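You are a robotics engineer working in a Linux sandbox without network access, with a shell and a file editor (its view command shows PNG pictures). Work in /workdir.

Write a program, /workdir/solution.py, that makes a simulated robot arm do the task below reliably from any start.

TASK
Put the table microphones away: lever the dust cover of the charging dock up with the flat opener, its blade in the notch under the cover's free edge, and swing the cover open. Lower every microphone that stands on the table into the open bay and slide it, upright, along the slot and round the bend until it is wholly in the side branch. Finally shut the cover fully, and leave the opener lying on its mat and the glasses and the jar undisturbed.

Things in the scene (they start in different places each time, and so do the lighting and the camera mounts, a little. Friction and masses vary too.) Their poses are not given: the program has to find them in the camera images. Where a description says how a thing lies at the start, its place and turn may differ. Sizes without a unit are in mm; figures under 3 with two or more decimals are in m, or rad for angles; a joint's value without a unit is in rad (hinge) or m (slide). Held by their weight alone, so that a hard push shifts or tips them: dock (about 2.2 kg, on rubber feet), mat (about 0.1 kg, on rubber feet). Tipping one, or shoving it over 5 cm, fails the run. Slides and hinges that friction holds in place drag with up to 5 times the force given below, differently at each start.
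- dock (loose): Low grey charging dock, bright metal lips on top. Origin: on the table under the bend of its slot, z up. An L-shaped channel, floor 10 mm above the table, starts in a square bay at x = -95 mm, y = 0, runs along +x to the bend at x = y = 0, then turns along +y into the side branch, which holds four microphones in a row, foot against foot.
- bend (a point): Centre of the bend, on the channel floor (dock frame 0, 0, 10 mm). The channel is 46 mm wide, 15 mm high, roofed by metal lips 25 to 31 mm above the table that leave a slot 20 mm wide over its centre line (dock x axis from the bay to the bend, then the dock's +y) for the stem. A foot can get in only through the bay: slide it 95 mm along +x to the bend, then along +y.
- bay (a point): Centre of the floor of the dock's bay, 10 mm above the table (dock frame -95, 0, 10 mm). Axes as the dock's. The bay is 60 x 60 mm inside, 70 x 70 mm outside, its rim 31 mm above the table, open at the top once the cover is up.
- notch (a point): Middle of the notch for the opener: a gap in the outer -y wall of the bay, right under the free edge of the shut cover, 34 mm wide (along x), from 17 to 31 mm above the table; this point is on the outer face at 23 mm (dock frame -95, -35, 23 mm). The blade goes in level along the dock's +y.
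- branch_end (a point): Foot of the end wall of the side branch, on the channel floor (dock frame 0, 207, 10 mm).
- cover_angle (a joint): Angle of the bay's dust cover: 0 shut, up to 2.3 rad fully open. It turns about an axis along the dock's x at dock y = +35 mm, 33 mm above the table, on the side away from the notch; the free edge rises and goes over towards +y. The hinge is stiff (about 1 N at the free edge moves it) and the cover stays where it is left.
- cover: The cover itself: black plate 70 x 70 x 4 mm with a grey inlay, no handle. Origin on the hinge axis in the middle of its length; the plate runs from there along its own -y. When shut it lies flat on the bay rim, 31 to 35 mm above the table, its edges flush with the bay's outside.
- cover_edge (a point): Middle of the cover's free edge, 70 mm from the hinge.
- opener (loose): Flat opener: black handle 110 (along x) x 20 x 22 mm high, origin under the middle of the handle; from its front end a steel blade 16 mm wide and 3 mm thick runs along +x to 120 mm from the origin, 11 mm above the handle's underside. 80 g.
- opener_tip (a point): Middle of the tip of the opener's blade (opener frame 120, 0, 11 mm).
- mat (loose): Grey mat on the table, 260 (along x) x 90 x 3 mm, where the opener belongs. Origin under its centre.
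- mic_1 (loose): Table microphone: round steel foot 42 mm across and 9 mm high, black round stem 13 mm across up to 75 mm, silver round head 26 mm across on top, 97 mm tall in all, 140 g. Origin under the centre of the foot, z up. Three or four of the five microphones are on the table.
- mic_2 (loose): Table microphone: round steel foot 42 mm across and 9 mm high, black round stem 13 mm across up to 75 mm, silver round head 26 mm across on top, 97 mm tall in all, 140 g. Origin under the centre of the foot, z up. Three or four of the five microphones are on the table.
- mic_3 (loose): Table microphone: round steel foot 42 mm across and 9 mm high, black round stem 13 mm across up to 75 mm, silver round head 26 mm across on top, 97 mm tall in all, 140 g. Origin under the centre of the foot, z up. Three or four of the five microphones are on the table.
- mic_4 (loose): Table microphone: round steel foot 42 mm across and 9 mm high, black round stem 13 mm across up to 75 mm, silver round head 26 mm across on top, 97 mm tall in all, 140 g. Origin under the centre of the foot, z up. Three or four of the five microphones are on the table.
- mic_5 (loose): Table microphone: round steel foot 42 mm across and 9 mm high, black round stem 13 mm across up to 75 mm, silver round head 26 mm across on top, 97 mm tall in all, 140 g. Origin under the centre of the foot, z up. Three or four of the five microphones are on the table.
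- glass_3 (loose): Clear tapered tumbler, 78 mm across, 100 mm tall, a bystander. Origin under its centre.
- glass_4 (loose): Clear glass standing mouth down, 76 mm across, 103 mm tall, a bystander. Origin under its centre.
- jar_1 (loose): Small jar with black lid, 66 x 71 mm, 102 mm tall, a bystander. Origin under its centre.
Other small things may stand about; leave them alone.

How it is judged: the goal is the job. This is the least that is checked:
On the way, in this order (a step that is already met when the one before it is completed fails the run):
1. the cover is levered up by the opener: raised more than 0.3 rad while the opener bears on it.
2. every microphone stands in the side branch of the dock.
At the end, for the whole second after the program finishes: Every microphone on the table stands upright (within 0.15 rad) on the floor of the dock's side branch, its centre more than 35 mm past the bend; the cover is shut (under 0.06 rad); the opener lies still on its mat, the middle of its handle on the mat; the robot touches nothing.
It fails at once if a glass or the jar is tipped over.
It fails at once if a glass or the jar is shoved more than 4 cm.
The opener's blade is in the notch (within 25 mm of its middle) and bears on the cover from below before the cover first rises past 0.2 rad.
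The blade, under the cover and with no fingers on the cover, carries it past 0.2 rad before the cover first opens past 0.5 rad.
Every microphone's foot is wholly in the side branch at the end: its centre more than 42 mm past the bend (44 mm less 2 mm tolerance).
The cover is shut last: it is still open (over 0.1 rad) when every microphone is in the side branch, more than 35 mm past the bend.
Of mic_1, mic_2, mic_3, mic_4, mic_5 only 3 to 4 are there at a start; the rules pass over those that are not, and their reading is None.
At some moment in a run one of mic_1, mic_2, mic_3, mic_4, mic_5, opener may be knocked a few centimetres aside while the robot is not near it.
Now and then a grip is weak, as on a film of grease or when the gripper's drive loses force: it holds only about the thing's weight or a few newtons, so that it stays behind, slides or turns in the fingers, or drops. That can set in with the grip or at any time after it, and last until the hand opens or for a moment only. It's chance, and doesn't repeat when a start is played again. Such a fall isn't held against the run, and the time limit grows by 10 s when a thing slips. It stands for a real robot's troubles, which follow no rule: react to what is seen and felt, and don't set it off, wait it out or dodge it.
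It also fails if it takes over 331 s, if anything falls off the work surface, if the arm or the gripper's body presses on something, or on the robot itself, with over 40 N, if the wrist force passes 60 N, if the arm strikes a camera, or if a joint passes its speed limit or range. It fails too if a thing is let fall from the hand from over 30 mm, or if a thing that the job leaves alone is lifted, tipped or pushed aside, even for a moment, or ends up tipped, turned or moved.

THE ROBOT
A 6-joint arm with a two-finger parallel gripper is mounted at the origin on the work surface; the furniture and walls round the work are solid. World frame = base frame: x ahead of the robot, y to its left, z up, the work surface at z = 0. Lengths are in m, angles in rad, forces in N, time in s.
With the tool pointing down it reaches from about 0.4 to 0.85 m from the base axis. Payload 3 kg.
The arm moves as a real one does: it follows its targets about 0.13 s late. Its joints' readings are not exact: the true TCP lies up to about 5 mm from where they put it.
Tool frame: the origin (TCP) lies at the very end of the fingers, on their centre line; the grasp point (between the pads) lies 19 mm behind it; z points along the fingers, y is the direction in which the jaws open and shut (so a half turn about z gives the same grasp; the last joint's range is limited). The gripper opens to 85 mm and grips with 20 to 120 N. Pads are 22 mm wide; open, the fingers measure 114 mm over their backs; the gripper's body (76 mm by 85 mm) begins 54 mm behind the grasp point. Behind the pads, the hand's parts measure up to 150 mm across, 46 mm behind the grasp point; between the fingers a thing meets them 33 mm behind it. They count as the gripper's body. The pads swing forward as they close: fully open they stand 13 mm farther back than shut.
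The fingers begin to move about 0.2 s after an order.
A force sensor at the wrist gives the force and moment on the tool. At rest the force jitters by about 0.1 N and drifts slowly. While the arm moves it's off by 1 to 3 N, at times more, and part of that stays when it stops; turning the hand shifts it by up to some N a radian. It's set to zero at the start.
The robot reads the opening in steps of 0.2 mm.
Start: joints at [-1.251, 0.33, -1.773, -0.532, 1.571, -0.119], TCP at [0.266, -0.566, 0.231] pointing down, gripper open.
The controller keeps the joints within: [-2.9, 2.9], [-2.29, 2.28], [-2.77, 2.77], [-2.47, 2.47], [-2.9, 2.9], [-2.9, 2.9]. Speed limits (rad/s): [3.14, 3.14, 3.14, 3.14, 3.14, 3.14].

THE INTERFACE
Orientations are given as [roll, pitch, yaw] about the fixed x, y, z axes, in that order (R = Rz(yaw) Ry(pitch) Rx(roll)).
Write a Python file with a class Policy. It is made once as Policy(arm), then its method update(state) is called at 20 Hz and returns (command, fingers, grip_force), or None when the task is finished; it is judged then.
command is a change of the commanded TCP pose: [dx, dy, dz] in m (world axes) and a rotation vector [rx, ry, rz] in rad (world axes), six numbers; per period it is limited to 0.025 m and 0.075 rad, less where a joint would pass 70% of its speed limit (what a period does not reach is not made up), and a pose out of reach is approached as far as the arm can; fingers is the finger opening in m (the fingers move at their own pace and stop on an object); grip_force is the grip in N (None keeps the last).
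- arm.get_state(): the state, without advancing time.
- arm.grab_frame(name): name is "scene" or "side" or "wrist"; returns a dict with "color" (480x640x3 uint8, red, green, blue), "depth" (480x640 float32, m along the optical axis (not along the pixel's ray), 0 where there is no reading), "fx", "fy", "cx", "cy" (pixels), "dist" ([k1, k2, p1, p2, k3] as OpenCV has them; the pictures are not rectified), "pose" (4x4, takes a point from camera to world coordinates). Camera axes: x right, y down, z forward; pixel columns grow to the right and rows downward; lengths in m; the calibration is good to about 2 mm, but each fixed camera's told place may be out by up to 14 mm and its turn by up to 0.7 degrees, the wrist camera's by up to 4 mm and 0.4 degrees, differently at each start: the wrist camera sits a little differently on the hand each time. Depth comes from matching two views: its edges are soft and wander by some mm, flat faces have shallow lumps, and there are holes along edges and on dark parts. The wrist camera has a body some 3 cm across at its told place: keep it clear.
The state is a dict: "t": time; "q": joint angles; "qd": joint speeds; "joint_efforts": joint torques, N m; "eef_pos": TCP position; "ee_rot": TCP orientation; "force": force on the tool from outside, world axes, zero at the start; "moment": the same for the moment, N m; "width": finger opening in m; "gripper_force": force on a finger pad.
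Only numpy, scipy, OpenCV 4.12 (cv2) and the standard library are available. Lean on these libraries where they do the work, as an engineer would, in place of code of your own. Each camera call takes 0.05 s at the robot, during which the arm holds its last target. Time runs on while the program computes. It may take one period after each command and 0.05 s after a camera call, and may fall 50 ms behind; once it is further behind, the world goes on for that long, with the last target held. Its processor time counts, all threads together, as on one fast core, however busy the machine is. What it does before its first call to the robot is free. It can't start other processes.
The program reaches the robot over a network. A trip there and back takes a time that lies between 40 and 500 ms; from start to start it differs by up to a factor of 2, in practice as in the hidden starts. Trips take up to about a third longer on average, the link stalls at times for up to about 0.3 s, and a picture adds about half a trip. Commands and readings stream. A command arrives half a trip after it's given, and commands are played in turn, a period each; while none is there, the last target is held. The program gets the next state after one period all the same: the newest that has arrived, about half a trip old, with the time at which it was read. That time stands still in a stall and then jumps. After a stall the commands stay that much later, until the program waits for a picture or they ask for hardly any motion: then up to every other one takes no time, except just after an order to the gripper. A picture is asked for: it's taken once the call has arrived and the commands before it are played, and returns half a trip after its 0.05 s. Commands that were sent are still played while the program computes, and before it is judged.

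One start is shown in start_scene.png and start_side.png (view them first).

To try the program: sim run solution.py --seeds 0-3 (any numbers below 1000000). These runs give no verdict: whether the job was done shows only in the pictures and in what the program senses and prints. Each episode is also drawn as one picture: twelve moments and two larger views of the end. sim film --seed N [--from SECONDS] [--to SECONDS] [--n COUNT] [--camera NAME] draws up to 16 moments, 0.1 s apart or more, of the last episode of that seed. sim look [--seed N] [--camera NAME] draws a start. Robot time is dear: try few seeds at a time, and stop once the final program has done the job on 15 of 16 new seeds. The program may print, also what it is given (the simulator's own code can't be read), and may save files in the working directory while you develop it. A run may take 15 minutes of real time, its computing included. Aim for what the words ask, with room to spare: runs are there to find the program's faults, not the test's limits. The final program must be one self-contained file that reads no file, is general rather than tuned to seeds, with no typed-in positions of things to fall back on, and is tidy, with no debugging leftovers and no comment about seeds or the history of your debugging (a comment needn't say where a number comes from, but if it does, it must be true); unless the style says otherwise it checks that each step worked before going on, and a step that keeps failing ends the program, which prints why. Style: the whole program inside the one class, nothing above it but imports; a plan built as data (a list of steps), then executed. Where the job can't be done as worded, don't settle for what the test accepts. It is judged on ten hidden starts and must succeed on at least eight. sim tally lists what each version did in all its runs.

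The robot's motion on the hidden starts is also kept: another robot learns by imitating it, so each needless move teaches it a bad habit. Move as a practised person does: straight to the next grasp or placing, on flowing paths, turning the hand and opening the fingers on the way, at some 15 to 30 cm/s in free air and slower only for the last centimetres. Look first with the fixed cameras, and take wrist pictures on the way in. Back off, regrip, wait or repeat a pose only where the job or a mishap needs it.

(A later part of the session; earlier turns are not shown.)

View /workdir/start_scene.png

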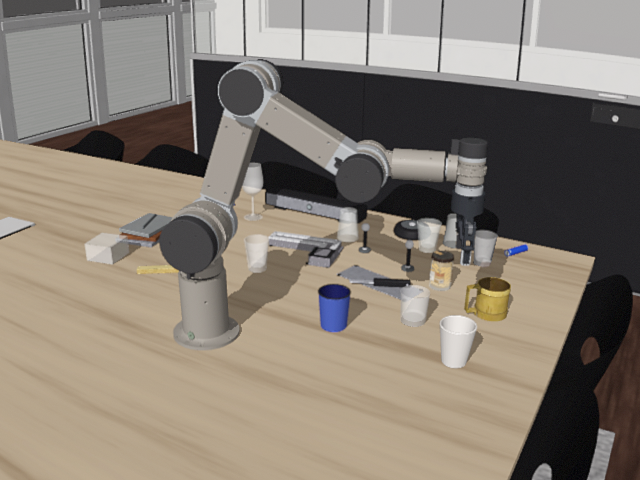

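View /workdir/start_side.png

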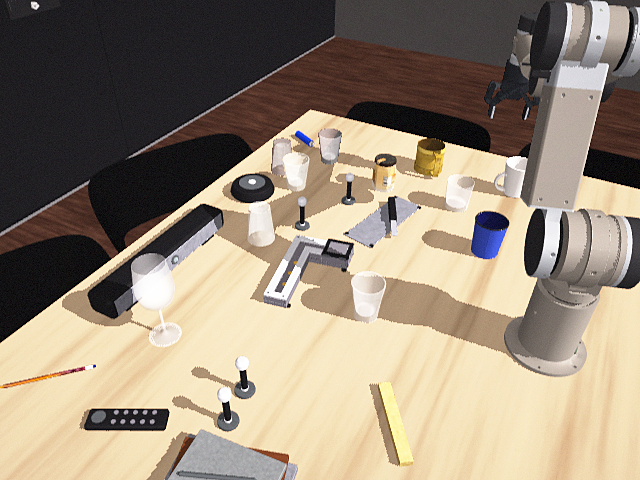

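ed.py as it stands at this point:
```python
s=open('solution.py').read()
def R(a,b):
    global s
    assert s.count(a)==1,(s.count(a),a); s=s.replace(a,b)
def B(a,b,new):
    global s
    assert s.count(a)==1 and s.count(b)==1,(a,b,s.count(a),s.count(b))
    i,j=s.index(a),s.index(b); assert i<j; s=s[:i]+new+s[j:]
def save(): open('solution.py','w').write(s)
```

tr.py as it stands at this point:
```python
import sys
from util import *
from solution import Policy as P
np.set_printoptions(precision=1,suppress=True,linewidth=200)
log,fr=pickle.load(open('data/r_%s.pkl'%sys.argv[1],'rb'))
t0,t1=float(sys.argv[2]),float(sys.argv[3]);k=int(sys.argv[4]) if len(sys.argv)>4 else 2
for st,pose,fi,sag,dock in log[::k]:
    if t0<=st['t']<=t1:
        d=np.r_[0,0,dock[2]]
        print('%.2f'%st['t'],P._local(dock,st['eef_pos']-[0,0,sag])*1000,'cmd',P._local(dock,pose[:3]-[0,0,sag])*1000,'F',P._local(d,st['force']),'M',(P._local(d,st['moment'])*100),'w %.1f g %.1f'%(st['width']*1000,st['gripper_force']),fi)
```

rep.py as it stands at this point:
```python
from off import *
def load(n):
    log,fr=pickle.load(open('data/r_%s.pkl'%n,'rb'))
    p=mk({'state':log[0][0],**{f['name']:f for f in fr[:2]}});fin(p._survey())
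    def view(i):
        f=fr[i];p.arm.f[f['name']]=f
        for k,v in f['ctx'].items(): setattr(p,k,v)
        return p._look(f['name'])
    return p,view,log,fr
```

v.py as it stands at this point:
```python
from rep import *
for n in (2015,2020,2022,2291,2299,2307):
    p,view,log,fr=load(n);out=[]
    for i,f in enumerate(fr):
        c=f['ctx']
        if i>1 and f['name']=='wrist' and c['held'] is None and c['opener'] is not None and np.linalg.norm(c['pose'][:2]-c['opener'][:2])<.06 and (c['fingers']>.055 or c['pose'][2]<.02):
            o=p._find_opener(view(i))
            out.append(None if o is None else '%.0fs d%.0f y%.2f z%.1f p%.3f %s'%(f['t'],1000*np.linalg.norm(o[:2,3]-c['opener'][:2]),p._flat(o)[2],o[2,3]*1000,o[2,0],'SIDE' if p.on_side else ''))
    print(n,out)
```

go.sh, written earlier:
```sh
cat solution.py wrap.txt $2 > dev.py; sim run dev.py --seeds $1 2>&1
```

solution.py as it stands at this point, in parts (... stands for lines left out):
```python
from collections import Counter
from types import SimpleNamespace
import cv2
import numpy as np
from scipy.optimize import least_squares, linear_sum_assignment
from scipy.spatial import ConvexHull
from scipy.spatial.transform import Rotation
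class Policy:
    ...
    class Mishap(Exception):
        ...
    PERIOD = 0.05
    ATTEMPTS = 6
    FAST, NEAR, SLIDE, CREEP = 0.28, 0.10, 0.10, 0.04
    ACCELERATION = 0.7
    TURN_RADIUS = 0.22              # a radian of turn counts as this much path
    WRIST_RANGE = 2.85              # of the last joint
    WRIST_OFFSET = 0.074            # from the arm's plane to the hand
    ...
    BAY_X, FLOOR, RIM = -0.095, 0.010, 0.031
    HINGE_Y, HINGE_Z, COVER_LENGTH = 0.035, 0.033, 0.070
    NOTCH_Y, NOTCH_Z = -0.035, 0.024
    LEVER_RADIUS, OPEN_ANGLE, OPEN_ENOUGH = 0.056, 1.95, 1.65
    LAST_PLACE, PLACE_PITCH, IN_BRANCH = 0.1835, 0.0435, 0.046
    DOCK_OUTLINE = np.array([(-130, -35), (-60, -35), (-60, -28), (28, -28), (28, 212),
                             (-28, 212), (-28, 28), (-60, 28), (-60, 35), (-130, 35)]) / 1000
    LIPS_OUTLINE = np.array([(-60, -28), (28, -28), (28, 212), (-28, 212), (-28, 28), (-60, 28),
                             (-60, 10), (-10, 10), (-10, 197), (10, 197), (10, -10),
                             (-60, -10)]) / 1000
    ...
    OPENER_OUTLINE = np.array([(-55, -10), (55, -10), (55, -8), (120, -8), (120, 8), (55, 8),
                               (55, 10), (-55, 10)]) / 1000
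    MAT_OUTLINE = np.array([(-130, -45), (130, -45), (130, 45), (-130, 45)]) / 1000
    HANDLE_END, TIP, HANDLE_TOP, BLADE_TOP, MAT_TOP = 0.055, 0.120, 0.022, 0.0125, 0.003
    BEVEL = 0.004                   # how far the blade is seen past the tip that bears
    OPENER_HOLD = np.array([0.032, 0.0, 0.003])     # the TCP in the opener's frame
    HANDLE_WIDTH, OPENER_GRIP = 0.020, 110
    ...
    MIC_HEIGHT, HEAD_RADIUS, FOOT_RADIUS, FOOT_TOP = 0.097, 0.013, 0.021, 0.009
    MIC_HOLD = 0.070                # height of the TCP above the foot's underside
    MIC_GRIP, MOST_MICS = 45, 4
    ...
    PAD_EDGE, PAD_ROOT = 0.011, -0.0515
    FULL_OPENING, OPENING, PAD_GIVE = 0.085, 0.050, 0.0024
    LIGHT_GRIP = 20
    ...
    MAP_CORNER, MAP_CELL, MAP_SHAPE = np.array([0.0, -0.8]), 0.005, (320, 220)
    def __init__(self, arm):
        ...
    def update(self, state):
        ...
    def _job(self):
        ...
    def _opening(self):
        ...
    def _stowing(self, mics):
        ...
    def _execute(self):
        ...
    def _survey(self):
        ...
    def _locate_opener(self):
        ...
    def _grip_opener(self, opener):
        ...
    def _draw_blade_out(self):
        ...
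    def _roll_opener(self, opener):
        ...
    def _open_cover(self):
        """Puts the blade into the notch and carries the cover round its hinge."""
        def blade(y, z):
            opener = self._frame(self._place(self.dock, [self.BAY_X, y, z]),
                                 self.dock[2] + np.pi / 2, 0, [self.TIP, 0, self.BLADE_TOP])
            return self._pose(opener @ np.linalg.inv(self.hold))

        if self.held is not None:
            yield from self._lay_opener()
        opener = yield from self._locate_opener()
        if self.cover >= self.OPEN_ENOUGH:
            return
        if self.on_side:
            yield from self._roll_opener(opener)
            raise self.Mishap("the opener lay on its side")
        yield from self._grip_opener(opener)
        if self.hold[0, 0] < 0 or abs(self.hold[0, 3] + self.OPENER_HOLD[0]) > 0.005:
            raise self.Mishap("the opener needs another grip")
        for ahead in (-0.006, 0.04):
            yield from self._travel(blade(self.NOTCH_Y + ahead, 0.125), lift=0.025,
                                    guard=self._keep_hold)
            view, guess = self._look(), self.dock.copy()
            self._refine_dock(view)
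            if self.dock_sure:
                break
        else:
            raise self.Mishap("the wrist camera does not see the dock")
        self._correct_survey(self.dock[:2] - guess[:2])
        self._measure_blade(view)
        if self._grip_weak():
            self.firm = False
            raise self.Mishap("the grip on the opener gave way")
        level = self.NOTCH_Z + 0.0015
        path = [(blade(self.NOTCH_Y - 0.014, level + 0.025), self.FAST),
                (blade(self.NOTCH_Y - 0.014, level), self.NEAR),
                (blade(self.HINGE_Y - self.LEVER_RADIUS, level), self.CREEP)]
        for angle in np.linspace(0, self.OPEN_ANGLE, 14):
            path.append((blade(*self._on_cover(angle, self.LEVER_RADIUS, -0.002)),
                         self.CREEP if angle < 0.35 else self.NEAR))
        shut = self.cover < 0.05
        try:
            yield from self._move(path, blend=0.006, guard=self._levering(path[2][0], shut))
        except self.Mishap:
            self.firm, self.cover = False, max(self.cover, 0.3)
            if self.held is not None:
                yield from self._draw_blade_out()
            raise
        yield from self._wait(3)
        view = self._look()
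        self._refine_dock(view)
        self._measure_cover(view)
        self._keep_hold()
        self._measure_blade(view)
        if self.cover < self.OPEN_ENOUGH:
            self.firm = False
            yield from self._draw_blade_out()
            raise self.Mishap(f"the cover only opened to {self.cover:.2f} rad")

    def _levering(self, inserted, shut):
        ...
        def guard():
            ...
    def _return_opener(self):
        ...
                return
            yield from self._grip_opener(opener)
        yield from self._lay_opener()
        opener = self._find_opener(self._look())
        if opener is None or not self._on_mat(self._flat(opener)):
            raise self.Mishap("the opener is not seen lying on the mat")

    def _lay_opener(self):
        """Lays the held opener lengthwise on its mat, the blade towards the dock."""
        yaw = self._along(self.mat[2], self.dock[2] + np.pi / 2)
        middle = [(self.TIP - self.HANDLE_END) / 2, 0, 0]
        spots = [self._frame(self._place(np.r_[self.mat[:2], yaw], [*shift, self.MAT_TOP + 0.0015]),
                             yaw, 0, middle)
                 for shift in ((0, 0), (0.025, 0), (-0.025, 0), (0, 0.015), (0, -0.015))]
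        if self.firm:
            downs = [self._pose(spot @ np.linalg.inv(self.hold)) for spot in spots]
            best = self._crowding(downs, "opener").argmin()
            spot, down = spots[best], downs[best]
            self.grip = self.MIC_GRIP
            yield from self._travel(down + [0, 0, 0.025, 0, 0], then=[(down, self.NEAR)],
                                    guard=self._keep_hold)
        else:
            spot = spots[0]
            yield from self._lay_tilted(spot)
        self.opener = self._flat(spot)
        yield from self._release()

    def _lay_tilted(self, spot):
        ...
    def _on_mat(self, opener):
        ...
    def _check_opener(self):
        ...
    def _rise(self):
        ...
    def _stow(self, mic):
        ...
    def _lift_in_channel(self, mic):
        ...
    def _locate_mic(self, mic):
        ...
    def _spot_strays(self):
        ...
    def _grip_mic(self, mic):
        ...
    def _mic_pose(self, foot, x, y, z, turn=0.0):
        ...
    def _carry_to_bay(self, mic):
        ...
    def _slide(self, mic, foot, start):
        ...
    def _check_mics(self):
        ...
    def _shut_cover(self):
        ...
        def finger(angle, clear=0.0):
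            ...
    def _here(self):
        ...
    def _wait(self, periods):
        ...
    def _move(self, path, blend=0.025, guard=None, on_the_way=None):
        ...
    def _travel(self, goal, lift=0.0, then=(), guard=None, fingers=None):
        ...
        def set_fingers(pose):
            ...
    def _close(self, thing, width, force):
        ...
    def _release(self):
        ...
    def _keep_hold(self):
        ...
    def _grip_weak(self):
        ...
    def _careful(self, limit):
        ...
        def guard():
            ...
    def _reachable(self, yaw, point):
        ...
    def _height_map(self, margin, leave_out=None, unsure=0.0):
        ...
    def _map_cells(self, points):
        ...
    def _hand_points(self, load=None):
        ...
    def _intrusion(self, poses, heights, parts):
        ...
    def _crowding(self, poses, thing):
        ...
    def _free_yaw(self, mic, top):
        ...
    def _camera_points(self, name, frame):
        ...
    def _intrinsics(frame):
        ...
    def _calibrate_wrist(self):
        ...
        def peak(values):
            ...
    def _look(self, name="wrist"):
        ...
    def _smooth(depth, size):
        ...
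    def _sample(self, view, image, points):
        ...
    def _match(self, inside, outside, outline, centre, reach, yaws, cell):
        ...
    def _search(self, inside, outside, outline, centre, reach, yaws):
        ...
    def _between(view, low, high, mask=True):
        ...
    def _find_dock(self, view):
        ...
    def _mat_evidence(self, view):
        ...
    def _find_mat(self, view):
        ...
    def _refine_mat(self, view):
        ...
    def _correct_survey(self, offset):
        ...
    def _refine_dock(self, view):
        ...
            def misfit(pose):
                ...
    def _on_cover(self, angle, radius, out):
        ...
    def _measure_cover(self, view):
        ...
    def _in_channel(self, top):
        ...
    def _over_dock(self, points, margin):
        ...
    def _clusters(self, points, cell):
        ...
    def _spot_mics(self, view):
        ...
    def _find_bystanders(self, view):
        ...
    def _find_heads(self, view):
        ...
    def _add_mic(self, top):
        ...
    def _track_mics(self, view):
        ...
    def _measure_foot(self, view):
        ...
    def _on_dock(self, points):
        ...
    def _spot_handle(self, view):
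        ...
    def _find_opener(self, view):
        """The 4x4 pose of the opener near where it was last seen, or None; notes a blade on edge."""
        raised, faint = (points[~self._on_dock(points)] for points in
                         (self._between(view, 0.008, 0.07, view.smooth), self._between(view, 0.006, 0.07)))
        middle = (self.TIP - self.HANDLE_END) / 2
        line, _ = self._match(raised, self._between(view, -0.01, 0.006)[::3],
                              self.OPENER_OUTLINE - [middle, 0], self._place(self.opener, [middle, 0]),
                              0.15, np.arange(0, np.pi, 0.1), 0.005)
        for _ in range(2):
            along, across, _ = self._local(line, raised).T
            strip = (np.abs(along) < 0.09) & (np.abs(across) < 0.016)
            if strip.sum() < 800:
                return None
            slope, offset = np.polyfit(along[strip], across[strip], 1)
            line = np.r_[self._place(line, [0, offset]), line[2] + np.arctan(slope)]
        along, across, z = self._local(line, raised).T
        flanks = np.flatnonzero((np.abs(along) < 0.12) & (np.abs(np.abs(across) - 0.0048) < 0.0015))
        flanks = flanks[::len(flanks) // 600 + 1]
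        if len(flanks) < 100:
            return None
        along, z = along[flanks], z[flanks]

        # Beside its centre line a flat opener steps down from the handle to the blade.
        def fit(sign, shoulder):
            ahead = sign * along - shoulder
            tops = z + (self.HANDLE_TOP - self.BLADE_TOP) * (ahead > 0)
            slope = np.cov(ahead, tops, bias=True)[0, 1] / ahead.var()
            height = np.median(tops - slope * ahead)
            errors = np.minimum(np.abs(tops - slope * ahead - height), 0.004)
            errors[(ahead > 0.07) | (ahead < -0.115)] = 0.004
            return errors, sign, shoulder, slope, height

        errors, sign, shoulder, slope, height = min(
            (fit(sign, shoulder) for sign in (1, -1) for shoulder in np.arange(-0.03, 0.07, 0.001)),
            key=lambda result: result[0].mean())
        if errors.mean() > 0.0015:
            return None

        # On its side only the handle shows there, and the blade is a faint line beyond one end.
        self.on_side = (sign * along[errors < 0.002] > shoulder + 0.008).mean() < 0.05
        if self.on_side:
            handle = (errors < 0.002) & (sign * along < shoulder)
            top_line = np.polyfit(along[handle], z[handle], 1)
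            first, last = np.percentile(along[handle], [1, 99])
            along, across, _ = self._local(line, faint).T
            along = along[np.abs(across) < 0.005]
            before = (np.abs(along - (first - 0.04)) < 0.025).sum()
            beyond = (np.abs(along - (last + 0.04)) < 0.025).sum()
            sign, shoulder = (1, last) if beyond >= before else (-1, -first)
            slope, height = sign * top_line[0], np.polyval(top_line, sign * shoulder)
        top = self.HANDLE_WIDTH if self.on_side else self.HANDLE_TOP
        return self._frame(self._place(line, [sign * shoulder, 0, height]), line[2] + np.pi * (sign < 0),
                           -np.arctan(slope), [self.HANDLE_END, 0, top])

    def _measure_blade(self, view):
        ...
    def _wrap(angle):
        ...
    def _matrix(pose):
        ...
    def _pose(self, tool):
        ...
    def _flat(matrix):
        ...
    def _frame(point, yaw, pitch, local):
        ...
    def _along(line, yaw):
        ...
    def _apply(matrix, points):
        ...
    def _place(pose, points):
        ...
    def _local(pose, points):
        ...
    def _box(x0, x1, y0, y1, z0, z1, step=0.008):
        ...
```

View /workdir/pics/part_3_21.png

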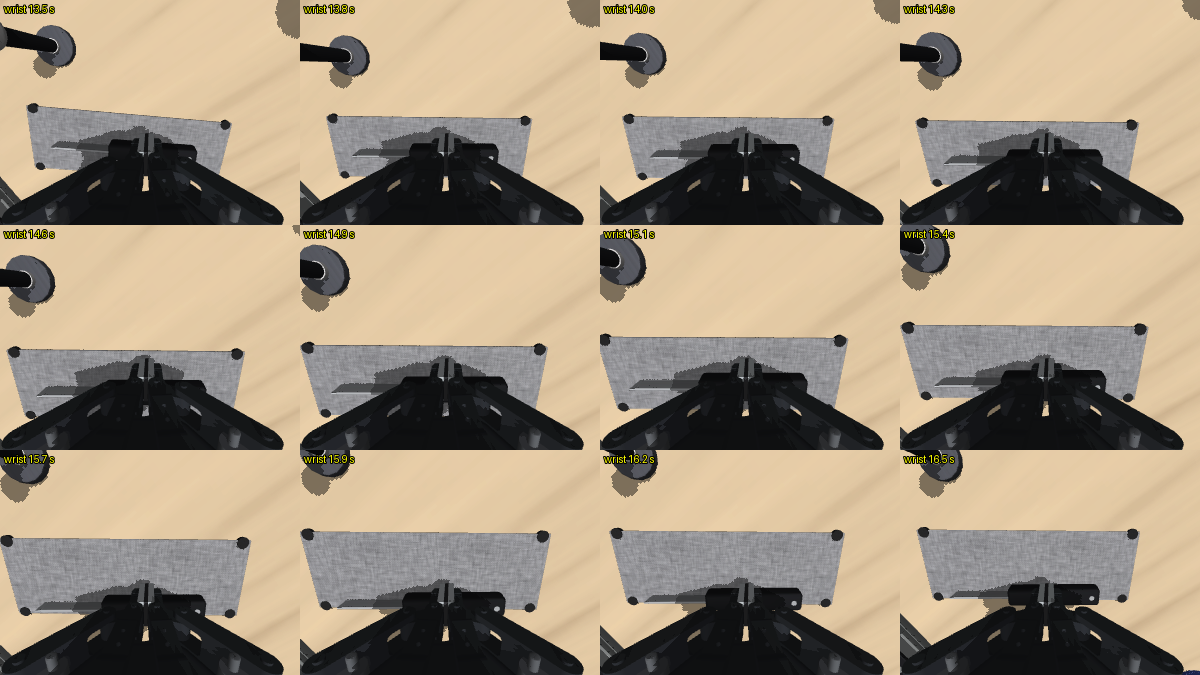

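```bash
cd /workdir; python3 - <<'E'
from ed import *
B("    def _roll_opener(self","    def _open_cover(",'''    def _roll_opener(self, opener):
        """Lays an opener that is on its side next to the mat and trips it over the mat's edge."""
        yield from self._grip_opener(opener)
        aside = self.MAT_OUTLINE[:, 1].max() + self.HANDLE_TOP / 2 + 0.004
        yield from self._lay_opener([(0, aside, 0), (0, -aside, 0)])
        handle = self._place(self.opener, [0.01, 0])
        push = np.r_[handle, self._along(self.opener[2] + np.pi / 2,
                                         np.arctan2(*(self.mat[:2] - handle)[::-1]))]
        yaw = self._reachable(self._along(push[2], self.pose[3] - 0.5), handle)
        reach = self.PAD_EDGE + self.HANDLE_TOP / 2
        above, *stroke = (np.r_[self._place(push, [way - reach, 0, height]), yaw, 0] for way, height in
                          ((-0.01, 0.045), (-0.01, 0.015), (0.006, 0.015), (0.018, 0.021),
                           (0.040, 0.021), (0.035, 0.05)))
        yield from self._travel(above, fingers=0.0)
        yield from self._wait(4)
        yield from self._move([(pose, self.CREEP) for pose in stroke], blend=0.004)

''')
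B("    def _lay_opener(self","        if self.firm:\n            downs",'''    def _lay_opener(self, places=None):
        """Lays the held opener along its mat, the blade towards the dock.

        It goes to the first of `places`, given in the mat's frame, where the hand has room.
        """
        places = places or [(x, y, self.MAT_TOP) for x, y in
                            ((0, 0), (0.025, 0), (-0.025, 0), (0, 0.015), (0, -0.015))]
        yaw = self._along(self.mat[2], self.dock[2] + np.pi / 2)
        middle = [(self.TIP - self.HANDLE_END) / 2, 0, -0.0015]
        spots = [self._frame(self._place(self.mat, place), yaw, 0, middle) for place in places]
''')
save()
E
touch q/1H;  bash go.sh 21 inject.txt | grep -v -E "done: (survey)|drawn"
```

```text
seed 21: ran (21.37 s, 0.07 s of it while the program computed)
  peaks (forces smoothed over 0.04 s; joint_speed as a share of its limit): {'wrist_N': 10.38, 'joint_speed': 0.38}
  printed:
    MODE H
       handle [-0.0254  0.0022]
      6.1 s  could not lever the cover open: it slipped out of the fingers
       inject at 9.575 -0.09189581221758295 -0.15604961578231702 0.08626306544175176
       dock d [10.4  1.4  0.8]
       hold [-0.0089  0.      0.021 ] -0.813 False
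     10.0 s  could not lever the cover open: the grip on the opener gave way
     10.3 s  could not lever the cover open: it slipped out of the fingers
     19.9 s  could not lever the cover open: the opener lay on its side
    Giving up: could not lever the cover open in 4 attempts.
    /workdir/data/r_2670.pkl
1 run
```

```bash
cd /workdir; python3 tr.py 2670 5 6.3 2
```

View /workdir/pics/film_45_21.png

```bash
cd /workdir; ls -t pics | head -3
```

```text
5.00 [ -88.9 -210.3   12.3] cmd [ -89.9 -210.     6.4] F [-1.2 -0.8  0.1] M [ 1.5 -2.  -2.7] w 45.1 g 0.0 0.0
5.10 [ -89.8 -210.     8.1] cmd [ -89.9 -210.     6.4] F [-1.1 -0.3 -0. ] M [ 2.  -0.8 -2.4] w 45.1 g 0.0 0.0
5.20 [ -89.9 -209.9    7.1] cmd [ -89.9 -210.     6.4] F [-1.2 -0.8 -0.1] M [ 0.4 -2.1 -2.9] w 42.6 g 0.0 0.0
5.30 [ -90.  -209.9    6.9] cmd [ -89.9 -210.     6.4] F [-1.1 -0.7  0.1] M [ 0.8 -2.4 -2.2] w 27.9 g 0.0 0.0
5.40 [ -89.7 -210.     7.2] cmd [ -89.9 -210.     6.4] F [-3.8  0.7  8.5] M [23.7 42.8 -6.1] w 17.4 g 108.2 0.0
5.50 [ -89.6 -210.     7.2] cmd [ -89.9 -210.     7.5] F [-2.6  0.   6.9] M [13.6 26.7 -5. ] w 17.4 g 108.1 0.0
5.60 [ -89.6 -210.1    7.2] cmd [ -89.9 -210.    13.9] F [-1.3 -1.1  6. ] M [-8.7  5.8 -6.2] w 17.4 g 108.2 0.0
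5.70 [ -89.7 -210.     7.2] cmd [ -89.9 -209.5   24.9] F [-1.3 -0.8 -0.3] M [ 1.  -2.7 -2.9] w 19.9 g 6.6 0.0
5.80 [ -89.6 -210.1    7.6] cmd [ -90.1 -205.9   34.4] F [-0.6 -1.  -0.7] M [ 0.1 -2.7 -3.4] w 19.9 g 2.6 0.0
5.90 [ -88.8 -210.3   14.2] cmd [ -90.5 -199.3   42.5] F [-1.5 -1.2 -1.5] M [ 0.5  2.9 -3.3] w 19.9 g 2.1 0.0
6.00 [ -86.6 -210.    25.4] cmd [ -91.2 -188.8   53.4] F [-1.6 -1.3 -0. ] M [-1.   0.1 -2.7] w 19.9 g 0.8 0.0
6.10 [ -86.4 -206.4   35.1] cmd [ -91.5 -182.7   61.5] F [-1.6 -0.5  0.7] M [-0.8 -2.3 -2.3] w 4.6 g 0.0 0.060000000000000005
6.20 [ -86.8 -199.7   44. ] cmd [ -90.9 -186.6   66.2] F [-2.  -0.4 -0.5] M [-1.1 -2.4 -2.5] w 0.0 g 0.0 0.060000000000000005
6.30 [ -87.3 -189.8   54.9] cmd [ -89.6 -194.9   76.1] F [-2.1  0.   0.2] M [ 5.8 -2.7 -3.3] w 0.0 g 0.0 0.060000000000000005
```

```text
The path /workdir/pics/film_45_21.png does not exist. Please provide a valid path.
```

```text
film_57_21.png
part_3_21.png
film_56_21.png
```

View /workdir/pics/film_57_21.png

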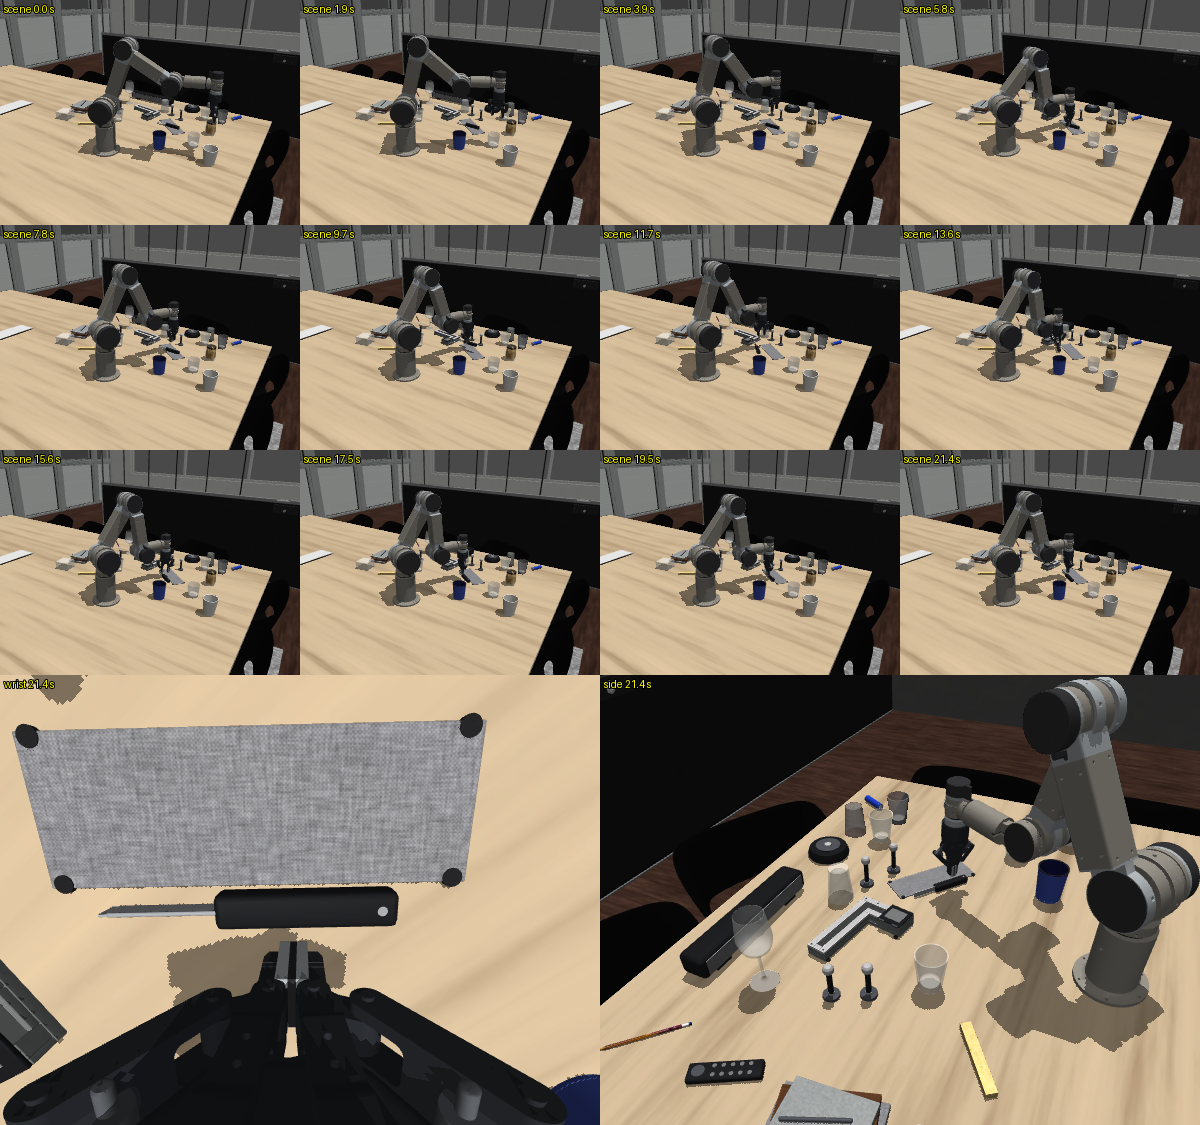

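```bash
cd /workdir; python3 - <<'E'
from ed import *
B("    def _roll_opener(self","    def _open_cover(","")
R("""        if self.on_side:
            yield from self._roll_opener(opener)
            raise self.Mishap("the opener lay on its side")
""","""        if self.on_side and self.cover < 0.25:
            raise self.Mishap("the opener lies on its side, and its blade will not enter the notch")
""")
R("level = self.NOTCH_Z + 0.0015","level = self.NOTCH_Z + (0.012 if self.on_side else 0.0015)")
R("for angle in np.linspace(0, self.OPEN_ANGLE, 14):","for angle in np.linspace(0.1 * self.on_side, self.OPEN_ANGLE, 14):")
B("    def _lay_opener(self","        if self.firm:\n            downs",'''    def _lay_opener(self):
        """Lays the held opener along its mat, as near the middle as the hand has room."""
        yaw = self._along(self.mat[2], self.dock[2] + np.pi / 2)
        middle = [(self.TIP - self.HANDLE_END) / 2, 0, -0.0015]
        spots = [self._frame(self._place(self.mat, [x, y, self.MAT_TOP]), yaw, 0, middle)
                 for x, y in ((0, 0), (0.025, 0), (-0.025, 0), (0, 0.015), (0, -0.015))]
''')
save()
E
cat > v.py <<'E'
from rep import *
from scipy.spatial import cKDTree
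for n in (2015,2020,2022,2060,2063,2076,2086,2506):
    p,view,log,fr=load(n)
    p._correct_survey(log[len(log)//2][4][:2]-p.dock[:2])
    b=p.bystanders[p.bystanders[:,2]>.03];T=cKDTree(b);parts=p._hand_points();best=(9,)
    sp=[]
    for st,pose,fi,sag,dock in log[::2]:
        P=p._apply(p._matrix(np.r_[st['eef_pos'],st['ee_rot'][2],0]),parts)
        d,i=T.query(P);k=d.argmin()
        if d[k]<best[0]: best=(round(d[k],3),round(st['t'],1),parts[k],b[i[k]])
    c=np.array([l[1][:3] for l in log]);v=np.linalg.norm(np.diff(c,axis=0),axis=1)*20
    print(n,best,'path %.2f vmax %.2f zmax %.3f'%(v.sum()/20,v.max(),c[40:,2].max()))
    if n in(2015,2086):
        im=np.zeros((500,1800,3),np.uint8);t=np.array([l[0]['t'] for l in log])
        for a,col,k in((c[:,2],(0,255,0),2000),(np.r_[0,v],(0,160,255),800)):
            cv2.polylines(im,[np.c_[t*30,490-a*k].astype(np.int32)],False,col)
        cv2.imwrite('a.png' if n==2015 else 'b.png',im)
E
python3 v.py; cat solution.py | sed -n 1,470p
```

View /workdir/a.png

```text
2015 (np.float64(0.031), 16.5, array([ 0.02 ,  0.051, -0.04 ]), array([ 0.7582, -0.0359,  0.0987], dtype=float32)) path 5.85 vmax 0.28 zmax 0.187
2020 (np.float64(0.002), 47.3, array([ 0.012, -0.039,  0.   ]), array([0.4102, 0.1323, 0.0818], dtype=float32)) path 5.70 vmax 0.28 zmax 0.198
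2022 (np.float64(0.019), 14.6, array([ 0.012, -0.039,  0.   ]), array([0.4102, 0.0695, 0.0958], dtype=float32)) path 5.81 vmax 0.28 zmax 0.197
2060 (np.float64(0.035), 31.9, array([ 0.012,  0.051, -0.04 ]), array([0.7027, 0.0069, 0.1038], dtype=float32)) path 5.10 vmax 0.28 zmax 0.188
2063 (np.float64(0.016), 24.9, array([ 0.038,  0.042, -0.073]), array([0.723 , 0.2846, 0.1535], dtype=float32)) path 5.43 vmax 0.28 zmax 0.187
2076 (np.float64(0.023), 24.1, array([ 0.02 ,  0.072, -0.058]), array([0.7269, 0.3298, 0.1844], dtype=float32)) path 5.92 vmax 0.28 zmax 0.197
2086 (np.float64(0.012), 27.0, array([-0.012 ,  0.0156,  0.    ]), array([ 0.68  , -0.2565,  0.0712], dtype=float32)) path 5.78 vmax 0.28 zmax 0.188
2506 (np.float64(0.019), 9.5, array([ 0.02 , -0.072, -0.058]), array([0.3885, 0.0608, 0.0777], dtype=float32)) path 2.83 vmax 0.28 zmax 0.188
from collections import Counter
from types import SimpleNamespace

import cv2
import numpy as np
from scipy.optimize import least_squares, linear_sum_assignment
from scipy.spatial import ConvexHull
from scipy.spatial.transform import Rotation


class Policy:
    """Levers the dock's cover open, stows the microphones and shuts the cover.

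    Lengths are in m and heights are counted from the table. A hand pose is
    [x, y, z, yaw, pitch]; at zero pitch the fingers point down, and the wrist
    camera sits on the side that yaw points to. A flat pose is [x, y, yaw].
    Steps are generators that yield one command a period and raise Mishap when
    their check fails; they start by looking, so they can simply be run again.
    """

    class Mishap(Exception):
        """A step did not do what it should."""

    PERIOD = 0.05
    ATTEMPTS = 6
    FAST, NEAR, SLIDE, CREEP = 0.28, 0.10, 0.10, 0.04
    ACCELERATION = 0.7
    TURN_RADIUS = 0.22              # a radian of turn counts as this much path
    WRIST_RANGE = 2.85              # of the last joint
    WRIST_OFFSET = 0.074            # from the arm's plane to the hand

    # Dock, in its own frame.
    BAY_X, FLOOR, RIM = -0.095, 0.010, 0.031
    HINGE_Y, HINGE_Z, COVER_LENGTH = 0.035, 0.033, 0.070
    NOTCH_Y, NOTCH_Z = -0.035, 0.024
    LEVER_RADIUS, OPEN_ANGLE, OPEN_ENOUGH = 0.056, 1.95, 1.65
    LAST_PLACE, PLACE_PITCH, IN_BRANCH = 0.1835, 0.0435, 0.046
    DOCK_OUTLINE = np.array([(-130, -35), (-60, -35), (-60, -28), (28, -28), (28, 212),
                             (-28, 212), (-28, 28), (-60, 28), (-60, 35), (-130, 35)]) / 1000
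    LIPS_OUTLINE = np.array([(-60, -28), (28, -28), (28, 212), (-28, 212), (-28, 28), (-60, 28),
                             (-60, 10), (-10, 10), (-10, 197), (10, 197), (10, -10),
                             (-60, -10)]) / 1000

    # Opener and mat.
    OPENER_OUTLINE = np.array([(-55, -10), (55, -10), (55, -8), (120, -8), (120, 8), (55, 8),
                               (55, 10), (-55, 10)]) / 1000
    MAT_OUTLINE = np.array([(-130, -45), (130, -45), (130, 45), (-130, 45)]) / 1000
    HANDLE_END, TIP, HANDLE_TOP, BLADE_TOP, MAT_TOP = 0.055, 0.120, 0.022, 0.0125, 0.003
    BEVEL = 0.004                   # how far the blade is seen past the tip that bears
    OPENER_HOLD = np.array([0.032, 0.0, 0.003])     # the TCP in the opener's frame
    HANDLE_WIDTH, OPENER_GRIP = 0.020, 110

    # Microphone.
    MIC_HEIGHT, HEAD_RADIUS, FOOT_RADIUS, FOOT_TOP = 0.097, 0.013, 0.021, 0.009
    MIC_HOLD = 0.070                # height of the TCP above the foot's underside
    MIC_GRIP, MOST_MICS = 45, 4

    # Hand, in the tool frame.
    PAD_EDGE, PAD_ROOT = 0.011, -0.0515
    FULL_OPENING, OPENING, PAD_GIVE = 0.085, 0.050, 0.0024
    LIGHT_GRIP = 20

    # Map of what stands on the table.
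    MAP_CORNER, MAP_CELL, MAP_SHAPE = np.array([0.0, -0.8]), 0.005, (320, 220)

    def __init__(self, arm):
        cv2.setNumThreads(1)
        self.arm = arm
        self.state = None
        self.pose = None            # commanded hand pose, as the joints count it
        self.sag = 0.0              # how much lower the hand is than the joints say
        self.fingers, self.grip = self.FULL_OPENING, self.MIC_GRIP
        self.rays = {}
        self.told_mount = self.mount = None
        self.dock = self.mat = self.opener = None
        self.cover = 0.0
        self.press = 0.016          # how far past shut the fingers aim, in rad
        self.dock_sure = False      # whether the wrist camera has seen it where it is now
        self.mics = []
        self.bystanders = None      # points on the things that are left alone
        self.held = None            # "opener", or one of self.mics
        self.held_width = 0.0
        self.on_side = False        # whether the opener lies with its blade on edge
        self.hold = None            # 4x4 pose of the held opener in the tool frame
        self.firm = True            # false once the held thing has moved in the fingers
        self.plan = [("survey the table", self._survey)]
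        self.commands = self._execute()

    def update(self, state):
        self.state = state
        command = next(self.commands, None)
        return None if command is None else (command, self.fingers, self.grip)

    # ------------------------------------------------------------------ plan

    def _job(self):
        """The steps that follow the survey."""
        return [*self._opening(),
                *self._stowing(self.mics),
                ("check that no microphone is left", self._check_mics),
                ("shut the cover", self._shut_cover),
                ("check that the opener is on its mat", self._check_opener)]

    def _opening(self):
        return [("lever the cover open", self._open_cover),
                ("lay the opener on its mat", self._return_opener)]

    def _stowing(self, mics):
        """One step for each microphone, those nearest to the bay first."""
        bay = self._place(self.dock, [self.BAY_X, 0])
        mics = sorted(mics, key=lambda mic: np.linalg.norm(mic.top[:2] - bay))
        return [(f"stow microphone {mic.number}", self._stow, mic) for mic in mics]

    def _execute(self):
        """Runs the plan. A failed step is run again; a step may return steps to come next."""
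        self.pose = np.r_[self.state["eef_pos"], self.state["ee_rot"][2], 0.0]
        attempts = Counter()
        while self.plan:
            name, step, *arguments = self.plan[0]
            attempts[name] += 1
            if attempts[name] > self.ATTEMPTS:
                print(f"Giving up: could not {name} in {self.ATTEMPTS} attempts.")
                return
            try:
                self.plan[:1] = (yield from step(*arguments)) or []
                print(f"{self.state['t']:5.1f} s  done: {name}")
            except self.Mishap as mishap:
                print(f"{self.state['t']:5.1f} s  could not {name}: {mishap}")
        print("The job is done.")

    def _survey(self):
        """Calibrates the wrist camera and finds everything roughly with the side camera."""
        yield from self._wait(1)
        view = self._look("side")
        self.dock = self._find_dock(view)
        self.mat = self._find_mat(view)
        self.bystanders = self._find_bystanders(view)
        self.mics = []
        for top in self._spot_mics(view):
            self._add_mic(top)
        if not self.mics:
            raise self.Mishap("no microphone is in sight")
        handle = self._spot_handle(view)
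        self.opener = self.mat.copy() if handle is None else handle
        self.opener[2] = self._along(self.opener[2], self.dock[2] + np.pi / 2)
        self._calibrate_wrist()
        return self._job()

    # ------------------------------------------------------ steps: the opener

    def _locate_opener(self):
        """Looks at the opener from above, from higher up if need be; returns its 4x4 pose."""
        self.fingers = self.OPENING + 0.01
        for back, height in ((0.010, 0.14), (0.05, 0.24)):
            above = self._place(self.opener, [-back, 0])
            yaw = self._reachable(self.opener[2], above)
            yield from self._travel([*above, height, yaw, 0])
            view = self._look()
            self._refine_mat(view)
            self._track_mics(view)
            if self.dock_sure:
                self._measure_cover(view)
            opener = self._find_opener(view)
            if opener is not None:
                self.opener = self._flat(opener)
                return opener
        raise self.Mishap("the opener is not to be seen")

    def _grip_opener(self, opener):
        """Grips the handle: near the blade and with the camera over it, where there is room."""
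        self.fingers = self.OPENING - 0.005
        grasps = []
        for along in (self.OPENER_HOLD[0], 0.010, -0.012, -0.034):
            point = self._apply(opener, [along, 0, self.OPENER_HOLD[2]])
            for way in (1, -1):
                yaw = self.opener[2] + np.pi * (way < 0)
                reached = self._reachable(yaw, point)
                if abs(self._wrap(reached - yaw)) < 0.25:
                    grasps.append(np.r_[point, reached, -way * np.arcsin(opener[2, 0])])
        grasp = grasps[self._crowding(grasps, "opener").argmin()]
        above = grasp + [0, 0, 0.035, 0, 0]
        if abs(grasp[3] - self.pose[3]) > 1:
            yield from self._travel(above, then=[(grasp, self.NEAR)])
        else:
            yield from self._move([(above, self.FAST), (grasp, self.NEAR)])
        width = self.HANDLE_TOP if self.on_side else self.HANDLE_WIDTH
        yield from self._close("opener", width, self.OPENER_GRIP)
        turned = np.r_[grasp[:3], self._along(self.opener[2], grasp[3]), grasp[4]]
        self.hold = np.linalg.inv(self._matrix(turned)) @ opener
        yield from self._draw_blade_out()

    def _draw_blade_out(self):
        """Draws the held opener back if its blade is over the bay."""
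        tip = self._apply(self._matrix(self._here()) @ self.hold, [self.TIP, 0, 0])
        x, y, _ = self._local(self.dock, tip)
        if abs(x - self.BAY_X) < 0.035 and self.NOTCH_Y - 0.005 < y < 0.08:
            back = self._place([0, 0, self.dock[2]], [0, self.NOTCH_Y - 0.02 - y, 0.004, 0, 0])
            yield from self._move([(self._here() + back, self.NEAR)], guard=self._keep_hold)

    def _open_cover(self):
        """Puts the blade into the notch and carries the cover round its hinge."""
        def blade(y, z):
            opener = self._frame(self._place(self.dock, [self.BAY_X, y, z]),
                                 self.dock[2] + np.pi / 2, 0, [self.TIP, 0, self.BLADE_TOP])
            return self._pose(opener @ np.linalg.inv(self.hold))

        if self.held is not None:
            yield from self._lay_opener()
        opener = yield from self._locate_opener()
        if self.cover >= self.OPEN_ENOUGH:
            return
        if self.on_side and self.cover < 0.25:
            raise self.Mishap("the opener lies on its side, and its blade will not enter the notch")
        yield from self._grip_opener(opener)
        if self.hold[0, 0] < 0 or abs(self.hold[0, 3] + self.OPENER_HOLD[0]) > 0.005:
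            raise self.Mishap("the opener needs another grip")
        for ahead in (-0.006, 0.04):
            yield from self._travel(blade(self.NOTCH_Y + ahead, 0.125), lift=0.025,
                                    guard=self._keep_hold)
            view, guess = self._look(), self.dock.copy()
            self._refine_dock(view)
            if self.dock_sure:
                break
        else:
            raise self.Mishap("the wrist camera does not see the dock")
        self._correct_survey(self.dock[:2] - guess[:2])
        self._measure_blade(view)
        if self._grip_weak():
            self.firm = False
            raise self.Mishap("the grip on the opener gave way")
        level = self.NOTCH_Z + (0.012 if self.on_side else 0.0015)
        path = [(blade(self.NOTCH_Y - 0.014, level + 0.025), self.FAST),
                (blade(self.NOTCH_Y - 0.014, level), self.NEAR),
                (blade(self.HINGE_Y - self.LEVER_RADIUS, level), self.CREEP)]
        for angle in np.linspace(0.1 * self.on_side, self.OPEN_ANGLE, 14):
            path.append((blade(*self._on_cover(angle, self.LEVER_RADIUS, -0.002)),
                         self.CREEP if angle < 0.35 else self.NEAR))
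        shut = self.cover < 0.05
        try:
            yield from self._move(path, blend=0.006, guard=self._levering(path[2][0], shut))
        except self.Mishap:
            self.firm, self.cover = False, max(self.cover, 0.3)
            if self.held is not None:
                yield from self._draw_blade_out()
            raise
        yield from self._wait(3)
        view = self._look()
        self._refine_dock(view)
        self._measure_cover(view)
        self._keep_hold()
        self._measure_blade(view)
        if self.cover < self.OPEN_ENOUGH:
            self.firm = False
            yield from self._draw_blade_out()
            raise self.Mishap(f"the cover only opened to {self.cover:.2f} rad")

    def _levering(self, inserted, shut):
        """A guard that also wants to feel a cover that was shut weigh on the rising blade."""
        careful, rest = self._careful(20), self.state["moment"].copy()
        hinge = self._place([0, 0, self.dock[2]], [1, 0, 0])
        entered, idle = False, set()

        def guard():
            nonlocal entered
            careful()
            rise = self.state["eef_pos"][2] - self.sag - inserted[2]
            entered |= rise < 0.004
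            if shut and entered and rise > 0.011 and (rest - self.state["moment"]) @ hinge < 0.06:
                idle.add(self.state["t"])
            else:
                idle.clear()
            if len(idle) > 2:
                raise self.Mishap("the blade does not bear on the cover")
        return guard

    def _return_opener(self):
        if self.held is None:
            opener = yield from self._locate_opener()
            if self._on_mat(self.opener):
                return
            yield from self._grip_opener(opener)
        yield from self._lay_opener()
        opener = self._find_opener(self._look())
        if opener is None or not self._on_mat(self._flat(opener)):
            raise self.Mishap("the opener is not seen lying on the mat")

    def _lay_opener(self):
        """Lays the held opener along its mat, as near the middle as the hand has room."""
        yaw = self._along(self.mat[2], self.dock[2] + np.pi / 2)
        middle = [(self.TIP - self.HANDLE_END) / 2, 0, -0.0015]
        spots = [self._frame(self._place(self.mat, [x, y, self.MAT_TOP]), yaw, 0, middle)
                 for x, y in ((0, 0), (0.025, 0), (-0.025, 0), (0, 0.015), (0, -0.015))]
        if self.firm:
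            downs = [self._pose(spot @ np.linalg.inv(self.hold)) for spot in spots]
            best = self._crowding(downs, "opener").argmin()
            spot, down = spots[best], downs[best]
            self.grip = self.MIC_GRIP
            yield from self._travel(down + [0, 0, 0.025, 0, 0], then=[(down, self.NEAR)],
                                    guard=self._keep_hold)
        else:
            spot = spots[0]
            yield from self._lay_tilted(spot)
        self.opener = self._flat(spot)
        yield from self._release()

    def _lay_tilted(self, spot):
        """Sets the low end of a tilted opener down first and lets it turn level in the fingers."""
        point = self._apply(spot, self.OPENER_HOLD)
        yaw = self._reachable(self._along(self._flat(spot)[2], self.pose[3]), point)
        yield from self._travel([*point[:2], 0.13, yaw, 0], guard=self._keep_hold)
        self._measure_blade(self._look())
        tilt = np.arcsin(self.hold[2, 0])
        end = [-self.HANDLE_END, 0, 0] if tilt < 0 else [self.TIP, 0, self.BLADE_TOP - 0.003]
        hand = np.linalg.inv(self.hold)[:3, 3]
        path = []
        for share in np.linspace(1, 0, 6):
            pivot = self._apply(spot, np.multiply(end, [1, 1, 1 - share]))
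            x, y, z = self._apply(self._frame(pivot, yaw, share * tilt, end), hand)
            path.append((np.array([x, y, max(z, point[2]), yaw, 0]), self.CREEP))
        path.insert(0, (path[0][0] + [0, 0, 0.012, 0, 0], self.FAST))
        self.grip = self.LIGHT_GRIP
        yield from self._move(path, guard=self._keep_hold)

    def _on_mat(self, opener):
        """Whether the handle of an opener at this flat pose lies well inside the mat."""
        along, across = np.abs(self._local(self.mat, opener[:2]))
        return along < 0.08 and across < 0.027

    def _check_opener(self):
        """Looks with the fixed cameras whether the opener still lies on its mat."""
        yield from self._wait(1)
        for name in ("scene", "side"):
            handle = self._spot_handle(self._look(name))
            if handle is not None:
                if self._on_mat(handle):
                    return None
                self.opener = np.r_[handle[:2], self._along(handle[2], self.opener[2])]
                break
        return [("put the opener back on its mat", self._return_opener),
                ("take the hand away", self._rise)]

    def _rise(self):
        here = self._here()
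        yield from self._move([(np.r_[here[:2], max(here[2], 0.09), here[3], 0], self.FAST)])

    # ------------------------------------------------- steps: the microphones

    def _stow(self, mic):
        """Brings one microphone from wherever it stands to its place in the branch."""
        if self.cover < self.OPEN_ENOUGH:
            return [*self._opening(), *self._stowing([mic])]
        if not (yield from self._locate_mic(mic)):
            if not mic.seen and len(self.mics) == self.MOST_MICS:
                print(f"Microphone {mic.number} was a false sighting.")
                self.mics = [other for other in self.mics if other is not mic]
                return None
            raise self.Mishap("it is not to be seen standing; it may have fallen over")
        yield from self._grip_mic(mic)
        if self._in_channel(mic.top):
            start, foot = yield from self._lift_in_channel(mic)
        else:
            start, foot = None, (yield from self._carry_to_bay(mic))
        yield from self._slide(mic, foot, start)
        return None

    def _lift_in_channel(self, mic):
        """Lifts the foot off the channel's floor, on which it would jam.

        Returns how far past the bend it stands, and where it is under the hand.
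        """
        x, y, _ = self._local(self.dock, mic.top)
        height = self.state["eef_pos"][2] - self.sag
        raised = self._here()
        raised[2] = height + 0.003
        yield from self._move([(raised, self.CREEP)])
        yield from self._wait(5)
        return x if x < -min(abs(y), 0.02) else y, np.array([0, 0, self.FLOOR - height])

    def _locate_mic(self, mic):
        """Looks for the microphone from above, from higher up if need be; True if it is seen."""
        self.fingers = self.OPENING
        for back, height in ((0.018, 0.042), (0.06, 0.13)):
            yaw = self._free_yaw(mic, mic.top)
            above = self._place(np.r_[mic.top[:2], yaw], [-back, 0])
            yield from self._travel([*above, mic.top[2] + height, yaw, 0], lift=0.02)
            view = self._look()
            if self._over_dock(mic.top, 0.03):
                self._refine_dock(view)
            if mic.number in self._track_mics(view):
                return True
        for top in self._spot_strays():
            mic.top = top
            raise self.Mishap("it stands somewhere else")
        return False

    def _spot_strays(self):
        """Tops of microphones that the side camera sees where none is known to stand."""
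        return [top for top in self._spot_mics(self._look("side")) if not self._over_dock(top, 0.04)
                and all(np.linalg.norm(top - mic.top) > 0.04 for mic in self.mics)]

    def _grip_mic(self, mic):
        grasp = np.r_[mic.top - [0, 0, self.MIC_HEIGHT - self.MIC_HOLD],
                      self._free_yaw(mic, mic.top), 0]
        yield from self._move([(grasp + [0, 0, 0.040, 0, 0], self.FAST), (grasp, self.NEAR)],
                              blend=0.012)
        yield from self._close(mic, 2 * self.HEAD_RADIUS, self.MIC_GRIP)

    def _mic_pose(self, foot, x, y, z, turn=0.0):
        """The hand pose that puts the held foot at a point of the dock's frame."""
        point = self._place(self.dock, [x, y, z])
        yaw = self._reachable(self.dock[2] + np.pi / 2 + turn, point)
        return np.r_[point - self._place([0, 0, yaw], foot), yaw, 0]

    def _carry_to_bay(self, mic):
        """Holds the microphone over the bay and measures where its foot is under the hand.

        One that has moved in the fingers is set down, to be gripped afresh.
        """
        origin, foot = self._here(), np.array([0, 0, -self.MIC_HOLD])
        yield from self._travel(self._mic_pose(foot, self.BAY_X, 0, self.RIM + 0.022), lift=0.025,
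                                guard=self._keep_hold)
        yield from self._wait(2)
        view = self._look()
        self._keep_hold()
        self._refine_dock(view)
        self._measure_cover(view)
        seen = self._measure_foot(view)
        if seen is None or self.cover < self.OPEN_ENOUGH:
            self.grip = self.LIGHT_GRIP
            yield from self._travel(origin + [0, 0, 0.03, 0, 0], guard=self._keep_hold,
                                    then=[(origin + [0, 0, 0.004, 0, 0], self.CREEP)])
            yield from self._release()
            raise self.Mishap("its foot is not under the hand" if seen is None
                              else "the cover is in the way")
        if self._grip_weak() or np.abs(seen - foot).max() > 0.005:
            down = self._mic_pose(seen, self.BAY_X, 0, self.FLOOR + 0.003)
            self.grip = self.LIGHT_GRIP
            yield from self._move([(down + [0, 0, 0.03, 0, 0], self.NEAR), (down, 0.06)], blend=0.008)
            yield from self._release()
            mic.top = self._place(self.dock, [self.BAY_X, 0, self.FLOOR + self.MIC_HEIGHT])
            raise self.Mishap("the grip on it gave way")
        return seen

    def _slide(self, mic, foot, start):
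        """Slides the held foot to its place in the branch, lets go and checks it there.

        `start` is how far past the bend the foot stands, or None if it hangs over the bay.
        """
        place = min([self.LAST_PLACE] + [self._local(self.dock, other.top)[1] - self.PLACE_PITCH
                                         for other in self.mics if other.stowed])
        place = max(place, self.IN_BRANCH + 0.004)
        top = self._place(self.dock, [0, place, self.FLOOR + self.MIC_HEIGHT])
        turn = self._wrap(self._free_yaw(mic, top) - self.dock[2] - np.pi / 2)
        route = [(self.BAY_X, 0, self.NEAR), (-0.055, 0, 0.06), (0, 0, self.SLIDE),
                 (0.025, 0, self.SLIDE), (place - 0.015, turn, self.SLIDE)]
        if start is not None:
            route = [(start, self._wrap(self.pose[3] - self.dock[2] - np.pi / 2), self.CREEP),
                     *(leg for leg in route if leg[0] > start)]
        path = [(self._mic_pose(foot, min(way, 0), max(way, 0), self.FLOOR + 0.0025, angle), speed)
                for way, angle, speed in route]
        path.append((self._mic_pose(foot, 0, place, self.FLOOR + 0.0005, turn), 0.06))
        try:
            yield from self._move(path, blend=0.008, guard=self._careful(12))
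        except self.Mishap:
            mic.top, self.dock_sure = np.r_[self.state["eef_pos"][:2], top[2]], False
            yield from self._release()
            raise
        mic.top = top
        yield from self._release()
        view = self._look()
```

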